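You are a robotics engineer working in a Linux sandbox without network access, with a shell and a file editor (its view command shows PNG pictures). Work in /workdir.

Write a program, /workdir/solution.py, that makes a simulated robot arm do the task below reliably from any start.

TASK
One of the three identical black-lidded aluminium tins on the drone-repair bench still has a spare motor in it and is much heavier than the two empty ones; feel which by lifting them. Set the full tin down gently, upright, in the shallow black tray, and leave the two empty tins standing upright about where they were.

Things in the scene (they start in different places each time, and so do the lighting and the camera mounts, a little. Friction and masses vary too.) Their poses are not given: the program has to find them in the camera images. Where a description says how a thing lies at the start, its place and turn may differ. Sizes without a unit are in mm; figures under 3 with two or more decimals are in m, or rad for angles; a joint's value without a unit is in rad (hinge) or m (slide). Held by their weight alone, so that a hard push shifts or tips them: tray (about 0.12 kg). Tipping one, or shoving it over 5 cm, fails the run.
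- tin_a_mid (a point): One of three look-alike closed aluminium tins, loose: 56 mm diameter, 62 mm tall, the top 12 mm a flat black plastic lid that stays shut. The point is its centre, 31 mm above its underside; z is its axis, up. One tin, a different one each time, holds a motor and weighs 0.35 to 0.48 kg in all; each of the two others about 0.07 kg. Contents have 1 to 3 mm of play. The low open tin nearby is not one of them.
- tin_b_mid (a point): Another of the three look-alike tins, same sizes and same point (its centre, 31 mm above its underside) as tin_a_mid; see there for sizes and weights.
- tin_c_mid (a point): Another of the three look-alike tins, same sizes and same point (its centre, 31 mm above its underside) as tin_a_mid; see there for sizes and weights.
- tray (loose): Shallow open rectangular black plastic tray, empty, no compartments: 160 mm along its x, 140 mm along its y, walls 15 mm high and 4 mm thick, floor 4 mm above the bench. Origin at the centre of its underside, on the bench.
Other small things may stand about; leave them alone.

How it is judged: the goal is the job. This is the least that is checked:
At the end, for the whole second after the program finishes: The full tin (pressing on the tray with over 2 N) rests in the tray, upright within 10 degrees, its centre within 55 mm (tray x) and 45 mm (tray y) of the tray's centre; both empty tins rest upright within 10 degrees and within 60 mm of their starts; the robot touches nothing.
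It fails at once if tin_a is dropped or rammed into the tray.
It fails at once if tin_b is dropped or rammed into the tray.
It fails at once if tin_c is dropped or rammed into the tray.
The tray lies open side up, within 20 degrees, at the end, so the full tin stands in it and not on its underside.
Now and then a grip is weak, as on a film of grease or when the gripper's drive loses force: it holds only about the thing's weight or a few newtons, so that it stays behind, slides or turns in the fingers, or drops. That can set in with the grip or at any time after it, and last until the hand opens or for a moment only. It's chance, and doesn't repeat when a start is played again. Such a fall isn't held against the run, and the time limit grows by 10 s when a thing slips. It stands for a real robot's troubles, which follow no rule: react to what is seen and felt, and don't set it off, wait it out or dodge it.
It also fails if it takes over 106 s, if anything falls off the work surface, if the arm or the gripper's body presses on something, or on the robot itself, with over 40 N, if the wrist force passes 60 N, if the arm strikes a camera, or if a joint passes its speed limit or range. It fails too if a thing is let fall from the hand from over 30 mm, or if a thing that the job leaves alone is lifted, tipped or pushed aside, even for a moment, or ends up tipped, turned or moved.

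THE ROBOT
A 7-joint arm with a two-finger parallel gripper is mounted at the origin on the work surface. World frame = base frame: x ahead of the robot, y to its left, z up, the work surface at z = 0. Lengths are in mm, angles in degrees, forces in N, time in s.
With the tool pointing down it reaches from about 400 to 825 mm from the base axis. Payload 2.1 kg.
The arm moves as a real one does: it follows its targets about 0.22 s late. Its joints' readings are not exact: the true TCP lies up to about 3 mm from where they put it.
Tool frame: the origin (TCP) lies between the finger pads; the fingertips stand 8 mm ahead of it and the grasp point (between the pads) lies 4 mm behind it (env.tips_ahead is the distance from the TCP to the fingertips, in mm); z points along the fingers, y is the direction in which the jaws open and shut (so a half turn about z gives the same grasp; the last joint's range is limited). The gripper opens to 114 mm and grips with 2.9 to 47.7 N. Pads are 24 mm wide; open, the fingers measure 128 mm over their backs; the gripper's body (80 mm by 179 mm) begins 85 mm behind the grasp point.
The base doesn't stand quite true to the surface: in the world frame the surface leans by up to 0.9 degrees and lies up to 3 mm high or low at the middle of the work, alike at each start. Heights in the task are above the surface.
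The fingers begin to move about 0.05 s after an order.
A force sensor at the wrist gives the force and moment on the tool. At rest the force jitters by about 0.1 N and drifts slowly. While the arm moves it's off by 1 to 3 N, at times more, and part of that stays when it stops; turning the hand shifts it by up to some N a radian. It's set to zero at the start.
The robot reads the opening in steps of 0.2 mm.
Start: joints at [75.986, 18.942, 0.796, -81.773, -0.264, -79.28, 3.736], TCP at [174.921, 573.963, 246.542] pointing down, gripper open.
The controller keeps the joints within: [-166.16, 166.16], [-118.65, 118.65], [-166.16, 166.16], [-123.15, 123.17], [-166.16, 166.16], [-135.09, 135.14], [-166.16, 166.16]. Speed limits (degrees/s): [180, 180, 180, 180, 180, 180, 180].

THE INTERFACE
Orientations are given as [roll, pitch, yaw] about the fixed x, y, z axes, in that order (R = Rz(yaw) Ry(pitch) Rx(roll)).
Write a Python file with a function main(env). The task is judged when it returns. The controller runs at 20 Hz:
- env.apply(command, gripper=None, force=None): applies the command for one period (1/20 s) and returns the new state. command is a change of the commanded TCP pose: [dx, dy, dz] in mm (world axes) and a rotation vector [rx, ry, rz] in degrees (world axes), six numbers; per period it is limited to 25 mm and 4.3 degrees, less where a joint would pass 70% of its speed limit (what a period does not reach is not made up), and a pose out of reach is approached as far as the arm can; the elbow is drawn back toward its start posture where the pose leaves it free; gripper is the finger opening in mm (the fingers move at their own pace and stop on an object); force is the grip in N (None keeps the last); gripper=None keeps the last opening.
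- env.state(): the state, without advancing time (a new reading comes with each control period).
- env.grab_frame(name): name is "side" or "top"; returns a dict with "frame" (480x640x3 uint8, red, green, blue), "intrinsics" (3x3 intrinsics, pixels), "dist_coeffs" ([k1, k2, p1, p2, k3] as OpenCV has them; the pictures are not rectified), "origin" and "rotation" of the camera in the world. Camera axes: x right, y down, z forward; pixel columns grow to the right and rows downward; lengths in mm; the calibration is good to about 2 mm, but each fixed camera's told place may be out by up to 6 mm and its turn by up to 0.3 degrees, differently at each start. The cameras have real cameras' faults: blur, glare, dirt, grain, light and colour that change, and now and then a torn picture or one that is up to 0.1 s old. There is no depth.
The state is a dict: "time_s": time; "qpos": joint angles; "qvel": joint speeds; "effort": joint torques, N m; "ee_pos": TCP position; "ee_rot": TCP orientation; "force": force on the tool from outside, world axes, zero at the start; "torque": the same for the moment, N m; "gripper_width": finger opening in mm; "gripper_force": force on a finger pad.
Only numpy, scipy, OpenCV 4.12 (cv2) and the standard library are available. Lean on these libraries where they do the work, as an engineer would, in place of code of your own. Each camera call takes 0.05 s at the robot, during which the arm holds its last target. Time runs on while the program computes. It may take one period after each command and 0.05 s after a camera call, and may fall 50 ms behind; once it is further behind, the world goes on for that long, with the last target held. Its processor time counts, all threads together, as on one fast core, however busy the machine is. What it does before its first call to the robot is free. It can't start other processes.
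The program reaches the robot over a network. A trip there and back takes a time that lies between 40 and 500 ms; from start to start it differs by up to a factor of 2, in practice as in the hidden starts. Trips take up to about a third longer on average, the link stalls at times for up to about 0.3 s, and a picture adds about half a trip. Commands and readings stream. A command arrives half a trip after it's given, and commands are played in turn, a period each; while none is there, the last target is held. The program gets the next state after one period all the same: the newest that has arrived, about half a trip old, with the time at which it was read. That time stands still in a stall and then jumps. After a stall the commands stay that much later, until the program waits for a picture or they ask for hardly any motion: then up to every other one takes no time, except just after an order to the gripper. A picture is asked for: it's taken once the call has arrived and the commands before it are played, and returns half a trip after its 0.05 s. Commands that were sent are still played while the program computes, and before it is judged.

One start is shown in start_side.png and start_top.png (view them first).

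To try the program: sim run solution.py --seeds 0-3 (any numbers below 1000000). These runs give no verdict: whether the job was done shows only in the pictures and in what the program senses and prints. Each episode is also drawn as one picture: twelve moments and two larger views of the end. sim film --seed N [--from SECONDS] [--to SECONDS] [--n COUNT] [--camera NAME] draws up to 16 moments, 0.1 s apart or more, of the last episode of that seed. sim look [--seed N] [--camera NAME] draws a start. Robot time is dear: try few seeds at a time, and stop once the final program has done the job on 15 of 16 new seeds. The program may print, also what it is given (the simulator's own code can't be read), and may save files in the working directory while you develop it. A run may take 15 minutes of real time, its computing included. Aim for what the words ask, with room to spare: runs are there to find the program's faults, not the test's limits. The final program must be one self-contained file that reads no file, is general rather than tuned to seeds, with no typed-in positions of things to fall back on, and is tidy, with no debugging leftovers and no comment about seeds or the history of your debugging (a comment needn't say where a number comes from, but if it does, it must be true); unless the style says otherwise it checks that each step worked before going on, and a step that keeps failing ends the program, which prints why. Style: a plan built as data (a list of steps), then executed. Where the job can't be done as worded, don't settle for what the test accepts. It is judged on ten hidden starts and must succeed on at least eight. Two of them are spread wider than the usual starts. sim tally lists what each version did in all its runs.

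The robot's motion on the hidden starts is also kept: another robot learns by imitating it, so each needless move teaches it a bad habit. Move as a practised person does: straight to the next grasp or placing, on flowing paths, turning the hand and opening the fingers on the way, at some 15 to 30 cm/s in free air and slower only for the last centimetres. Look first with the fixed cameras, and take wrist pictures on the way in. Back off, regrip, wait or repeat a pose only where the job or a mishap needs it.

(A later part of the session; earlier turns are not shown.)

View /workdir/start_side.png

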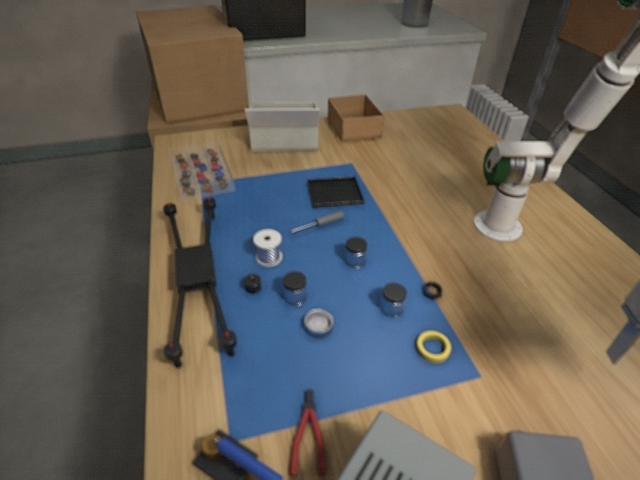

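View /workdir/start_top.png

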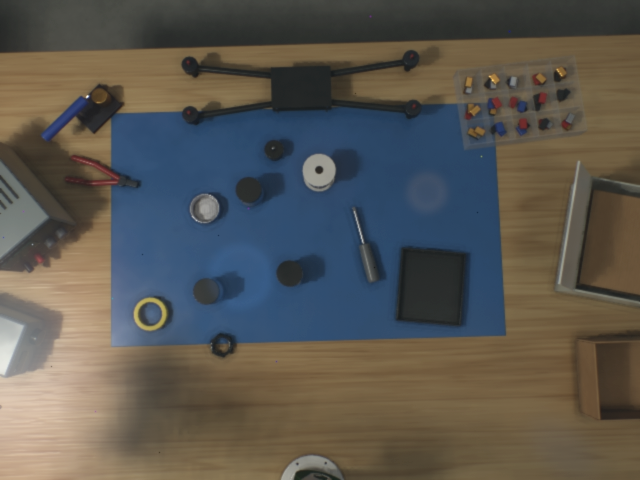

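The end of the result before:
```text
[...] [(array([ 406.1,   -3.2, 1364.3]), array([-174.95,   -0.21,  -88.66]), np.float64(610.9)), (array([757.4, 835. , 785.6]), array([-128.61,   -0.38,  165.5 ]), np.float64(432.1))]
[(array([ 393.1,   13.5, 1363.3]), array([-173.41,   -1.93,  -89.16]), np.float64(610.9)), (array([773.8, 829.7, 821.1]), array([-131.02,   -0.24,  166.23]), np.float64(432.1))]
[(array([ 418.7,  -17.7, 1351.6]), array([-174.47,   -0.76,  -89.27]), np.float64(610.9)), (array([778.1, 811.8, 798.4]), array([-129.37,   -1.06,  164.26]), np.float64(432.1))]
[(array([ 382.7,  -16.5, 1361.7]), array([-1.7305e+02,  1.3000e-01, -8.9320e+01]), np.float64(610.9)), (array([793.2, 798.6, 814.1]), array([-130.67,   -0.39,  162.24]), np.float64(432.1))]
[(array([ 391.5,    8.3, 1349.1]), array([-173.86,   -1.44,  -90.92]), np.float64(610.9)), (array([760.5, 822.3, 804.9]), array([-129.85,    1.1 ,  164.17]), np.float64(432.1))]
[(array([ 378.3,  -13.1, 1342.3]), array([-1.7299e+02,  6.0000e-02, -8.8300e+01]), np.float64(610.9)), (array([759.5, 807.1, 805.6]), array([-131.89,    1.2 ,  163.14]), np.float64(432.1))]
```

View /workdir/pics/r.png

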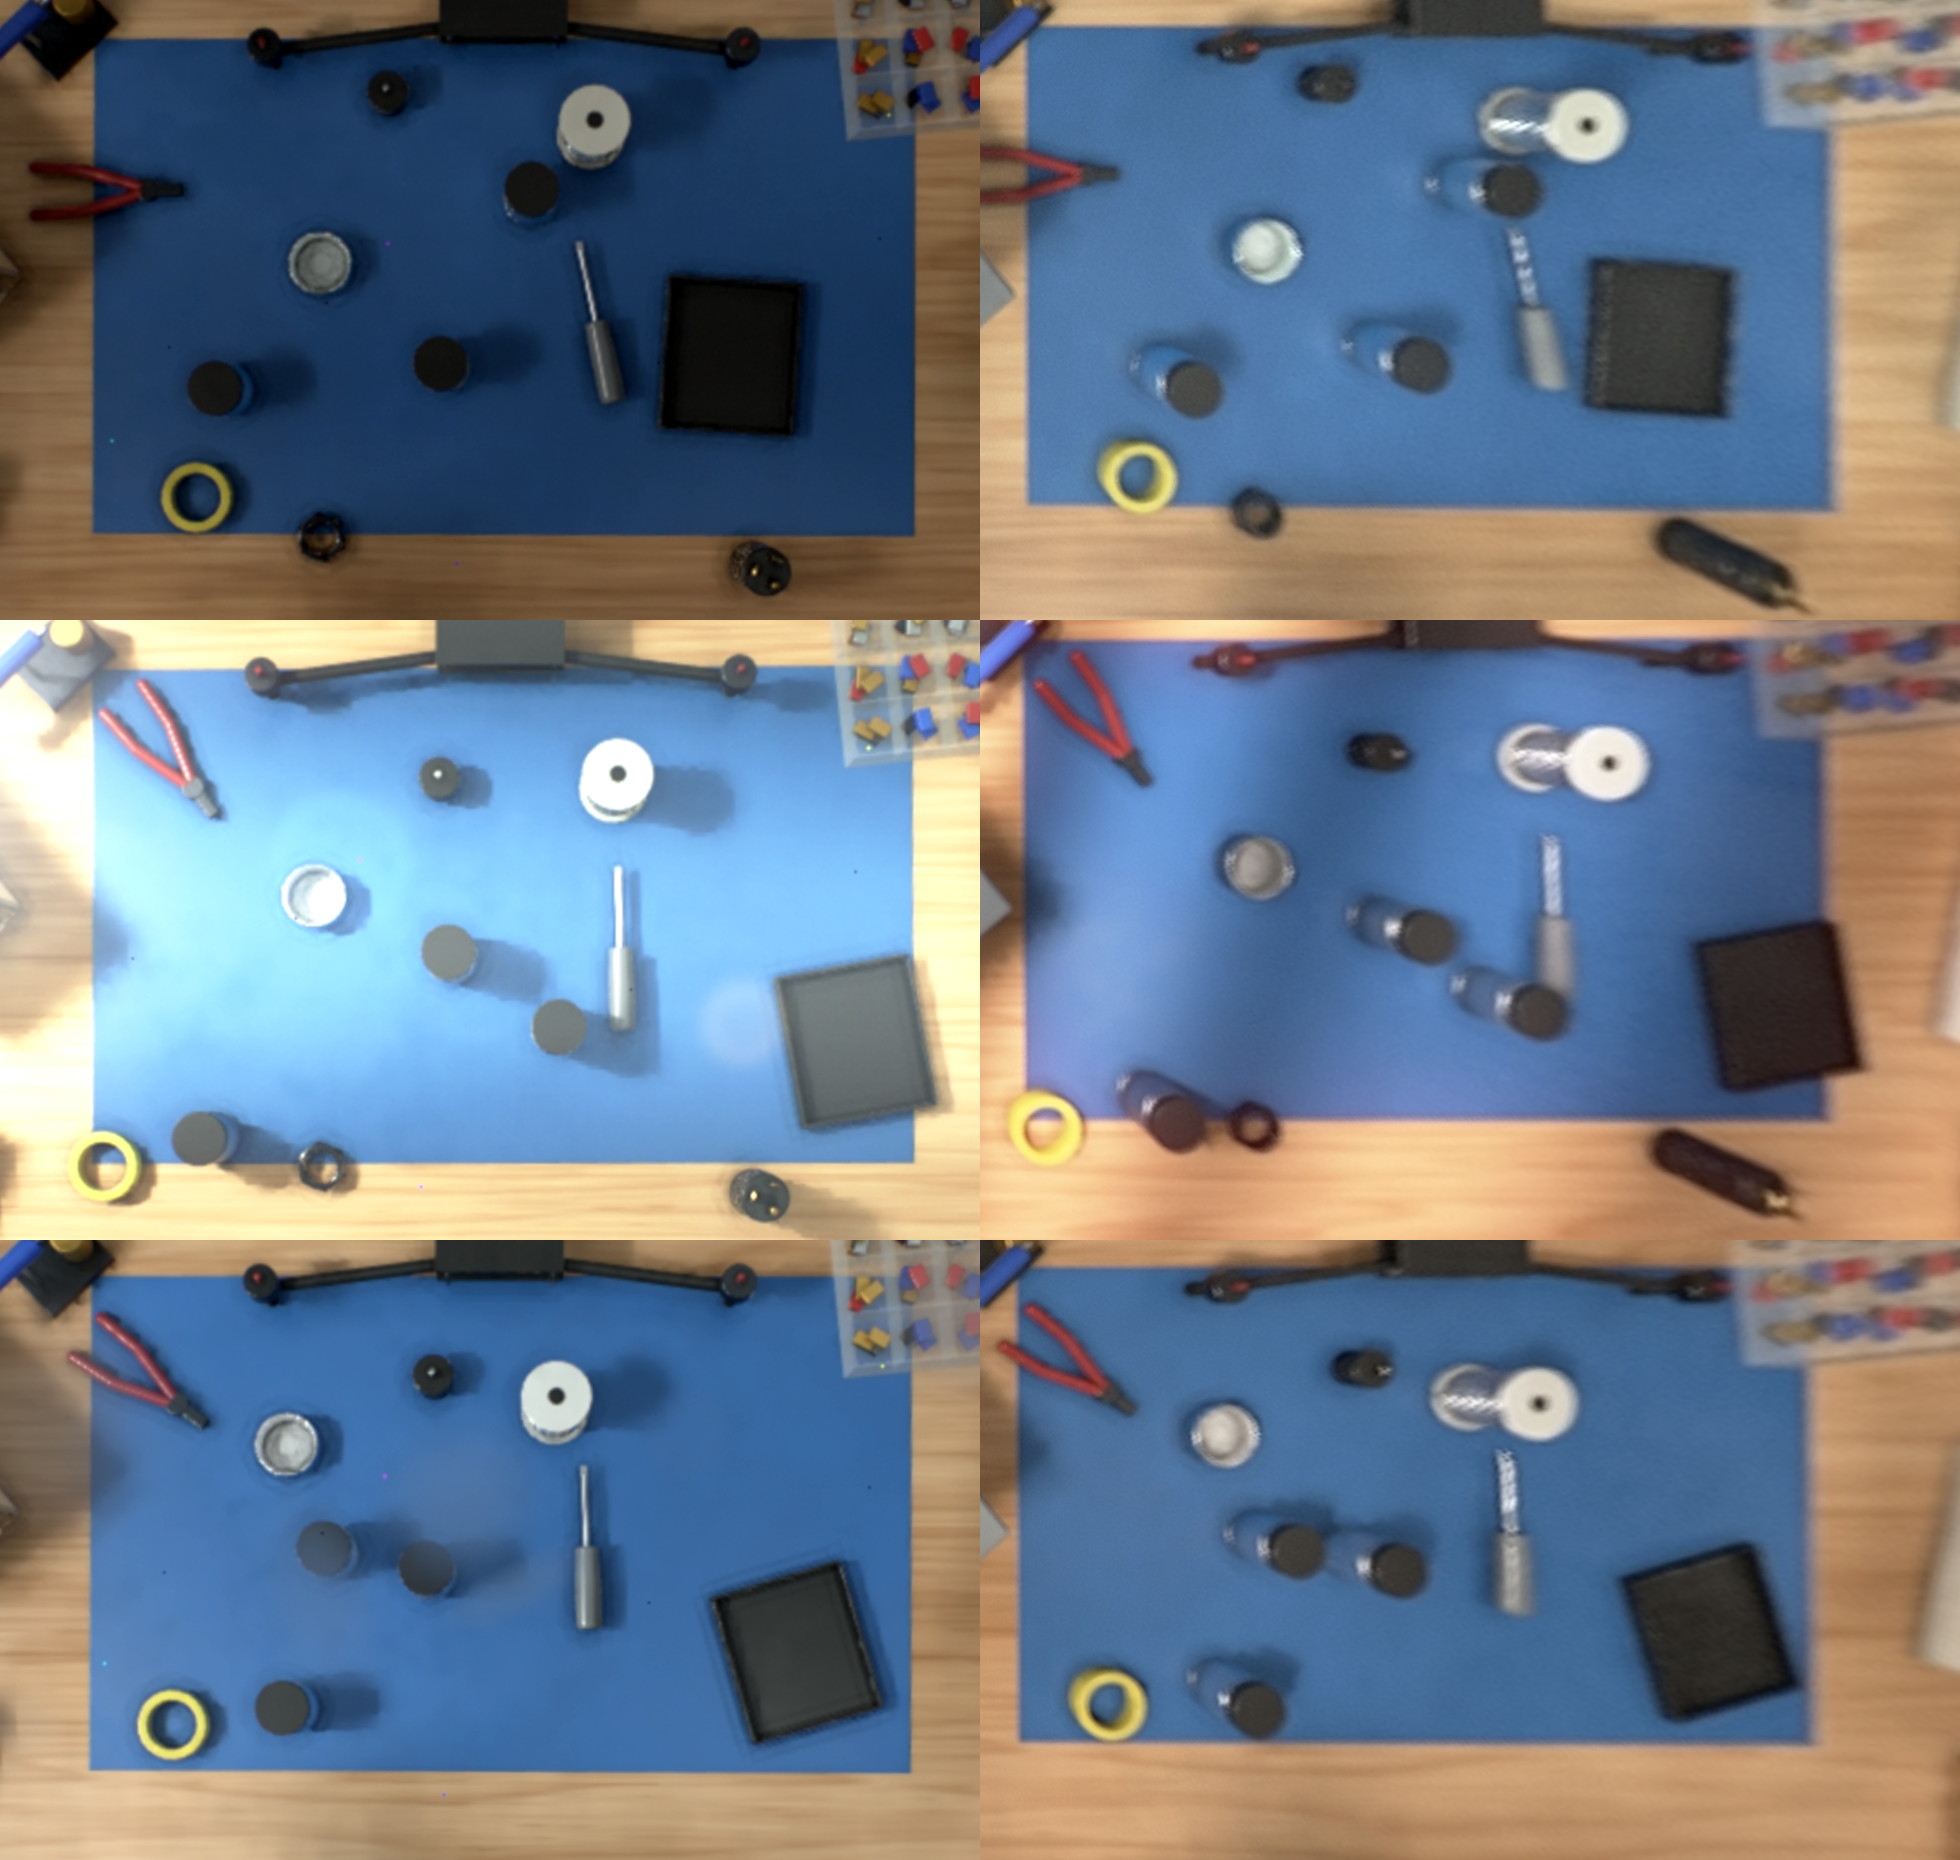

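```bash
cd /workdir; cat > vision.py <<'E'
import cv2
import numpy as np
from scipy import ndimage, optimize
from scipy.spatial.transform import Rotation

TIN_R, TIN_H, LID_H = 28.0, 62.0, 12.0
TRAY_SIZE, TRAY_WALL, TRAY_FLOOR = np.array([160.0, 140.0]), 15.0, 4.0
CELL = 2.0
XS = np.arange(200.0, 880.0, CELL)
YS = np.arange(-560.0, 560.0, CELL)

def surface(x, y):
    return 0.0 * x

class View:
    """One camera picture, resampled on demand onto planes parallel to the bench."""

    def __init__(self, shot):
        self.image = cv2.GaussianBlur(shot["frame"].astype(np.float32), (0, 0), 0.7)
        self.origin = np.asarray(shot["origin"], float)
        self.axes = Rotation.from_euler("xyz", shot["rotation"], degrees=True).as_matrix()
        self.intrinsics = np.asarray(shot["intrinsics"], float)
        self.distortion = np.asarray(shot["dist_coeffs"], float)

    def plan_view(self, height):
        """Log colours on the bench grid, as if everything stood `height` above the bench."""
        def point(x, y):
            return np.array([x, y, surface(x, y) + height])
        corner = point(XS[0], YS[0])
        grid = np.column_stack([point(XS[0], YS[1]) - corner, point(XS[1], YS[0]) - corner,
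                                corner - self.origin])
        maps = cv2.initUndistortRectifyMap(self.intrinsics, self.distortion, np.linalg.inv(self.axes.T @ grid),
                                           np.eye(3), (len(YS), len(XS)), cv2.CV_32FC1)
        return np.log(cv2.remap(self.image, *maps, cv2.INTER_LINEAR, borderMode=cv2.BORDER_REPLICATE) + 8.0)

def sample(grid, points):
    cells = (points - [XS[0], YS[0]]) / CELL
    return ndimage.map_coordinates(grid, np.moveaxis(cells, -1, 0), order=1, mode="nearest")

def directions(count):
    a = np.linspace(0, 2 * np.pi, count, endpoint=False)
    return np.column_stack([np.cos(a), np.sin(a)])

def shifted(grid, offset):
    m = np.float32([[1, 0, offset[1] / CELL], [0, 1, offset[0] / CELL]])
    return cv2.warpAffine(grid, m, grid.shape[::-1], flags=cv2.INTER_LINEAR | cv2.WARP_INVERSE_MAP, borderMode=cv2.BORDER_REPLICATE)

def peaks(score, count, spacing):
    score = score.copy(); found = []
    for _ in range(count):
        i, j = np.unravel_index(np.argmax(score), score.shape)
        found.append(np.array([XS[i], YS[j]]))
        cv2.circle(score, (int(j), int(i)), int(spacing / CELL), float(score.min()), -1)
    return found

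def step(diff):
    return np.tanh(diff / 0.25)

def fit_lid(view, bright, guess, reach):
    """Centre and edge score of the dark lid outline near `guess`."""
    normals = directions(40)
    smear = (guess - view.origin[:2]) / (view.origin[2] - TIN_H) * LID_H / 2
    outline = TIN_R * normals + np.tanh(normals @ smear)[:, None] * smear
    def score(centres, gap):
        edge = centres[..., None, :] + outline
        return step(sample(bright, edge + gap * normals) - sample(bright, edge - gap * normals)).mean(-1)
    centre = guess
    for span, pitch, gap in ((reach, 2.0, 4.0), (3.0, 0.5, 2.0)):
        o = np.arange(-span, span + 0.1, pitch)
        centres = centre + np.stack(np.meshgrid(o, o), -1).reshape(-1, 2)
        centre = centres[np.argmax(score(centres, gap))]
    return centre, score(centre, 4.0)

def find_lids(top, side):
    maps = [v.plan_view(TIN_H - LID_H / 2) for v in (top, side)]
    bright = [m.max(-1) for m in maps]
    rim = sum(step(shifted(bright[0], (TIN_R + 4) * n) - shifted(bright[0], (TIN_R - 4) * n)) for n in directions(16))
    out=[]
    face = np.concatenate([r * directions(12) for r in (3, 8, 14, 20)])
    for guess in peaks(rim, 8, 40):
        a, sa = fit_lid(top, bright[0], guess, 4)
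        b, sb = fit_lid(side, bright[1], a, 18)
        fa, fb = sample(bright[0], a + face), sample(bright[1], b + face)
        ring = np.median(sample(bright[0], a + 45*directions(24)))
        out.append((a, b, sa, sb, fa.std(), fb.std(), ring-fa.mean()))
    return out
E
cat > t1.py <<'E'
import pickle,glob,time
from vision import *
fs=sorted(glob.glob('data/*.pkl'))
D=[]
for i,f in enumerate(fs):
    fr=pickle.load(open(f,'rb'))[1]
    t=time.process_time()
    o=find_lids(View(fr[0][1]),View(fr[1][1]))
    o.sort(key=lambda r:-(r[2]+r[3]-2*r[4]))
    print(i,round(time.process_time()-t,2))
    for r in o[:5]: print('   ',r[0],r[1]-r[0],np.round(r[2:],2))
    D+=[np.r_[r[0],r[1]-r[0]] for r in o[:3]]
D=np.array(D);print(D.mean(0),D.std(0),D.min(0),D.max(0))
E
python t1.py
```

```text
0 0.12
    [507.  153.5] [ 3.5 -8.5] [0.94 0.92 0.01 0.02 1.03]
    [359. 292.] [ 5.  -8.5] [0.95 0.81 0.01 0.02 1.02]
    [533.5   5. ] [  1.5 -15.5] [0.95 0.59 0.01 0.01 1.02]
    [ 276. -247.] [  1. -21.] [0.93 0.72 0.3  0.13 1.12]
    [809.5 422.5] [ 6.  11.5] [0.74 0.27 0.17 0.2  0.88]
1 0.1
    [382.5 219. ] [-7.  -0.5] [0.98 0.92 0.01 0.02 0.87]
    [542.5 177.5] [-5.5  0. ] [0.82 0.88 0.07 0.03 0.46]
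    [523.  75.] [-5.5 -0.5] [0.84 0.9  0.11 0.03 0.62]
    [812.  449.5] [-13.5  -4.5] [0.79 0.25 0.08 0.13 1.27]
    [719.   57.5] [ 0.  13.5] [0.71 0.26 0.35 0.16 1.06]
2 0.12
    [527.  -2.] [-0.5 -3.5] [0.97 0.9  0.02 0.03 1.17]
    [401.5 153. ] [-1.5  1.5] [0.96 0.91 0.02 0.02 1.06]
    [519. 158.] [-1.   1.5] [0.98 0.91 0.03 0.03 1.18]
    [ 281. -264.] [-10.5 -16.5] [0.97 0.64 0.35 0.26 1.15]
    [821.5 411. ] [ 6. 12.] [0.65 0.28 0.11 0.29 0.75]
3 0.12
    [474.5 -19.5] [4.  5.5] [0.99 0.88 0.04 0.03 1.22]
    [582. 232.] [5.  3.5] [0.99 0.84 0.04 0.03 1.07]
    [562.5 135.5] [3.  5.5] [0.95 0.88 0.04 0.02 1.16]
    [ 286.5 -259. ] [ 9.5 12. ] [0.95 0.73 0.4  0.19 1.27]
    [763. 113.] [ 8.5 21. ] [0.72 0.26 0.4  0.31 1.33]
4 0.11
    [456.5 169. ] [2.5 6.5] [1.   0.96 0.05 0.03 1.16]
    [538.  36.] [1. 2.] [1.   0.92 0.04 0.02 1.12]
    [639.5  81. ] [2. 5.] [1.   0.94 0.05 0.02 1.12]
    [ 279.5 -262. ] [-6.5 -9. ] [0.91 0.66 0.27 0.24 1.02]
    [801.5 446. ] [-0.5 -0.5] [0.91 0.17 0.18 0.08 1.68]
5 0.1
    [541. 195.] [6. 1.] [0.99 0.9  0.02 0.04 1.06]
    [566.   10.5] [6.5 0. ] [0.98 0.86 0.02 0.05 1.13]
    [466.   34.5] [ 5.  -3.5] [0.98 0.73 0.02 0.06 1.06]
    [ 275.5 -256.5] [ 9.  -1.5] [0.91 0.71 0.26 0.22 0.79]
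    [561.  536.5] [20.5 13. ] [0.72 0.09 0.18 0.15 0.45]
6 0.1
    [625.5  48.5] [ 1. -1.] [0.95 0.89 0.01 0.03 0.9 ]
    [474.5  95.5] [-1. -2.] [0.94 0.88 0.01 0.03 0.98]
    [650.5 225. ] [1.  1.5] [0.94 0.9  0.03 0.02 0.75]
    [ 279.  -256.5] [ 0. -9.] [0.94 0.66 0.22 0.17 1.12]
    [737.   63.5] [10. 21.] [0.73 0.24 0.2  0.3  0.93]
7 0.09
    [599.5 113. ] [3. 1.] [0.98 0.89 0.01 0.02 1.02]
    [530.  -7.] [ 2. -2.] [0.98 0.89 0.01 0.01 1.04]
    [424.  135.5] [2.5 1. ] [0.97 0.88 0.01 0.02 1.01]
    [ 280.5 -260.5] [ 3.5 -3. ] [0.96 0.73 0.32 0.16 1.11]
    [803.  448.5] [ 13. -16.] [0.87 0.21 0.17 0.18 1.65]
8 0.09
    [462.5 286.5] [-4.5 -4.5] [1.   0.92 0.04 0.01 1.24]
    [662.5 -31. ] [-5.5 -8. ] [1.   0.86 0.01 0.03 1.26]
    [487.5  60.5] [-5.5 -8. ] [1.   0.88 0.03 0.02 1.42]
    [ 279.5 -265. ] [ -8. -13.] [0.79 0.65 0.31 0.16 1.2 ]
    [807.5 446.5] [ -7.5 -11.5] [0.92 0.18 0.25 0.09 2.19]
9 0.11
    [429.5 223.5] [-4.  3.] [0.97 0.9  0.04 0.02 0.93]
    [580.5 191. ] [-4.5  6. ] [0.93 0.92 0.03 0.02 0.75]
    [448.   53.5] [-2.5  4.5] [0.97 0.88 0.04 0.04 1.02]
    [ 286.5 -255.5] [2.5 4. ] [0.89 0.67 0.24 0.12 0.88]
    [313. 178.] [10.5 20. ] [0.89 0.32 0.36 0.18 0.58]
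10 0.11
    [536.5 191. ] [-1.   5.5] [0.97 0.84 0.02 0.05 0.96]
    [597.  121.5] [-1.  6.] [0.97 0.88 0.08 0.02 0.79]
    [589.5 -36.5] [0. 3.] [0.99 0.69 0.03 0.03 1.15]
    [ 280.5 -257.5] [0.5 2. ] [0.95 0.71 0.3  0.1  1.04]
    [808.5 447. ] [-7.5  0. ] [0.79 0.2  0.19 0.06 1.32]
11 0.09
    [443.5 -59. ] [11. -8.] [0.89 0.87 0.01 0.03 0.59]
    [519.   52.5] [12. -7.] [0.82 0.89 0.01 0.02 0.54]
    [332. 302.] [11.  -4.5] [0.89 0.81 0.02 0.04 0.74]
    [ 274.  -260.5] [12.5 -5. ] [0.94 0.69 0.19 0.1  0.78]
    [ 794.5 -227.5] [ 15.  -12.5] [0.52 0.57 0.2  0.19 0.61]
12 0.1
    [539. 346.] [-1.5 -1. ] [0.99 0.93 0.03 0.02 1.07]
    [511. 145.] [-1.  -4.5] [0.99 0.92 0.04 0.02 1.09]
    [407.5 344.5] [-2.5 -2. ] [0.99 0.77 0.04 0.04 1.16]
    [ 280.5 -253. ] [  0.5 -16. ] [0.87 0.69 0.26 0.11 1.07]
    [816. 415.] [ 6.5 15.5] [0.71 0.31 0.31 0.29 1.27]
13 0.1
    [529. 230.] [-9. -5.] [0.96 0.96 0.03 0.01 0.86]
    [470.   90.5] [-10.   -8.5] [0.97 0.94 0.05 0.03 1.09]
    [596.  26.] [-9. -8.] [0.99 0.91 0.06 0.04 1.04]
    [ 284.5 -255.5] [-7.5 -8. ] [0.9  0.66 0.28 0.13 1.03]
    [815.5 -84. ] [ -3.  -20.5] [0.72 0.31 0.22 0.38 0.71]
14 0.1
    [565.5 222.5] [-1.5  2. ] [0.92 0.93 0.02 0.02 0.79]
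    [474.  31.] [-2.5 -1. ] [0.95 0.88 0.02 0.04 0.96]
    [661.5  92.5] [-2.5 -0.5] [0.93 0.88 0.04 0.02 0.82]
    [ 279.  -255.5] [-4.  -4.5] [0.94 0.65 0.27 0.15 1.16]
    [563. 541.] [ 21. -13.] [0.67 0.15 0.17 0.04 0.67]
15 0.12
    [514.5 295.5] [ 5.5 -5. ] [0.98 0.94 0.02 0.01 1.04]
    [540.5 124. ] [ 4.5 -7. ] [0.95 0.91 0.04 0.02 0.96]
    [686.5 208.5] [ 5.5 -5.5] [0.96 0.88 0.05 0.04 0.83]
    [ 278.5 -254.5] [ 5.5 -9.5] [0.92 0.72 0.27 0.1  1.1 ]
    [653.5 155. ] [21. 21.] [0.72 0.11 0.09 0.26 0.58]
16 0.11
    [411. 202.] [ 6.  -2.5] [0.95 0.94 0.03 0.04 0.9 ]
    [521.5  86. ] [ 6.  -2.5] [0.96 0.93 0.05 0.03 0.96]
    [595.5 -77. ] [ 4.  -6.5] [0.99 0.6  0.04 0.04 1.04]
    [ 276.5 -263.5] [ 9.  -6.5] [0.94 0.76 0.24 0.14 1.16]
    [683.  113.5] [15. 21.] [0.78 0.14 0.18 0.12 0.93]
17 0.11
    [528.   4.] [-3.   1.5] [0.98 0.87 0.02 0.02 1.09]
    [437.5 199. ] [-1.5  4. ] [0.97 0.87 0.03 0.02 0.98]
    [658.5 161.5] [-1.  5.] [0.96 0.79 0.02 0.02 0.89]
    [ 282.  -254.5] [-3.  -3.5] [0.87 0.65 0.24 0.09 0.91]
    [307.5 174.5] [11. 21.] [0.92 0.26 0.32 0.14 0.68]
18 0.11
    [528. -29.] [  4.5 -14.5] [0.99 0.85 0.01 0.04 1.08]
    [559.5  97.5] [  4.5 -12.5] [0.99 0.89 0.03 0.04 1.26]
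    [414.5 126. ] [  4.5 -13. ] [0.97 0.87 0.02 0.04 0.97]
    [ 274.5 -252. ] [  2. -20.] [0.92 0.67 0.3  0.17 1.07]
    [304.5 187.5] [13.5 -1.5] [0.93 0.28 0.27 0.22 0.78]
19 0.12
    [589.5  95. ] [ 2.5 -7.5] [0.98 0.94 0.03 0.02 1.09]
    [463.5 185. ] [ 3.  -6.5] [0.97 0.92 0.02 0.03 1.  ]
    [325.  331.5] [ 3.  -4.5] [0.97 0.88 0.02 0.01 0.83]
    [ 286.5 -253. ] [ -3.  -20.5] [0.97 0.69 0.37 0.22 1.19]
    [739.5  97.5] [12. 14.] [0.79 0.2  0.3  0.32 1.2 ]
20 0.12
    [699.  -20.5] [ 6. -2.] [0.99 0.91 0.03 0.03 1.29]
    [557.5 -57. ] [ 6.  -2.5] [0.99 0.9  0.04 0.04 1.18]
    [561.5 139.5] [ 6.5 -0.5] [0.99 0.91 0.07 0.03 1.14]
    [ 279.5 -266. ] [ 7.5 -0.5] [0.91 0.66 0.29 0.19 0.96]
    [309.5 169.5] [16.5 15. ] [0.95 0.25 0.4  0.19 0.69]
21 0.1
    [568.5 177. ] [-1.5  0.5] [1.   0.96 0.05 0.03 1.22]
    [404.5 183. ] [-1.5 -2. ] [0.99 0.94 0.06 0.02 1.03]
    [479.5  20. ] [-2.5 -1.5] [0.86 0.91 0.26 0.03 0.69]
    [ 278. -263.] [ -5.5 -11. ] [0.82 0.71 0.24 0.24 0.97]
    [805.  447.5] [-7.  -6.5] [0.88 0.21 0.1  0.07 1.27]
22 0.11
    [679.5 132. ] [-10.5  -2. ] [0.98 0.87 0.02 0.05 1.06]
    [535.   -4.5] [-8.5 -2.5] [0.98 0.81 0.01 0.06 1.07]
    [516.  162.5] [-8.  -4.5] [0.93 0.88 0.03 0.06 0.97]
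    [815.  456.5] [-19. -15.] [0.8  0.2  0.25 0.05 1.42]
    [743.  57.] [-7.5 16.5] [0.78 0.25 0.3  0.29 1.13]
23 0.11
    [657.   40.5] [-1.5  1. ] [0.99 0.91 0.01 0.02 1.08]
    [541.  -90.5] [-1.  -3.5] [0.99 0.85 0.01 0.04 1.17]
    [473.5 342. ] [-2.5  1.5] [0.97 0.85 0.05 0.01 0.65]
    [ 279.5 -262. ] [ 2.  -5.5] [0.95 0.69 0.24 0.2  0.99]
    [808.  443.5] [  6.5 -14. ] [0.77 0.23 0.13 0.19 1.04]
24 0.11
    [531.  134.5] [  7.  -14.5] [0.98 0.92 0.02 0.02 1.06]
    [601.5 182. ] [  8.5 -13. ] [0.98 0.91 0.06 0.02 1.18]
    [552.5  -5.5] [  6.5 -15.5] [1.   0.88 0.06 0.05 1.41]
    [801.  458.5] [  1. -20.] [0.92 0.21 0.42 0.08 2.09]
    [747.  105.5] [19.   8.5] [0.8  0.32 0.47 0.33 1.46]
25 0.11
    [486.5  37.5] [1.  2.5] [0.97 0.91 0.02 0.02 1.1 ]
    [476.  -96.5] [ 0.  -0.5] [0.99 0.89 0.02 0.03 1.09]
    [407.  283.5] [2.  6.5] [0.96 0.91 0.03 0.01 1.  ]
    [ 276.5 -258.5] [ -7.5 -13. ] [0.97 0.7  0.28 0.16 1.3 ]
    [555.5 535. ] [ 13.  -19.5] [0.69 0.11 0.13 0.01 0.59]
26 0.1
    [649. 204.] [-8.   7.5] [0.99 0.93 0.03 0.02 0.99]
    [545. 156.] [-8.5  5.5] [0.99 0.88 0.01 0.02 0.91]
    [506.5  58. ] [-9.  6.] [0.99 0.88 0.01 0.03 0.85]
    [ 285. -267.] [-15.  -3.] [0.68 0.7  0.23 0.2  1.09]
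    [808.5 446. ] [ 9.5 16. ] [0.9  0.21 0.14 0.25 1.36]
27 0.11
    [529.5 252.5] [10.   0.5] [0.96 0.95 0.02 0.02 0.89]
    [427.5 165. ] [ 9.5 -1. ] [0.95 0.93 0.02 0.02 1.02]
    [606.  99.] [10.  0.] [0.97 0.92 0.03 0.03 1.  ]
    [ 275. -253.] [12. -5.] [0.84 0.75 0.45 0.14 1.15]
    [712.5 141. ] [21. 21.] [0.8  0.31 0.26 0.31 1.07]
[524.17261905 120.26785714   0.67261905  -1.92261905] [ 81.8622716  108.66687974   5.36938746   5.54982521] [325.  -96.5 -10.5 -15.5] [699.  346.   12.    7.5]
```

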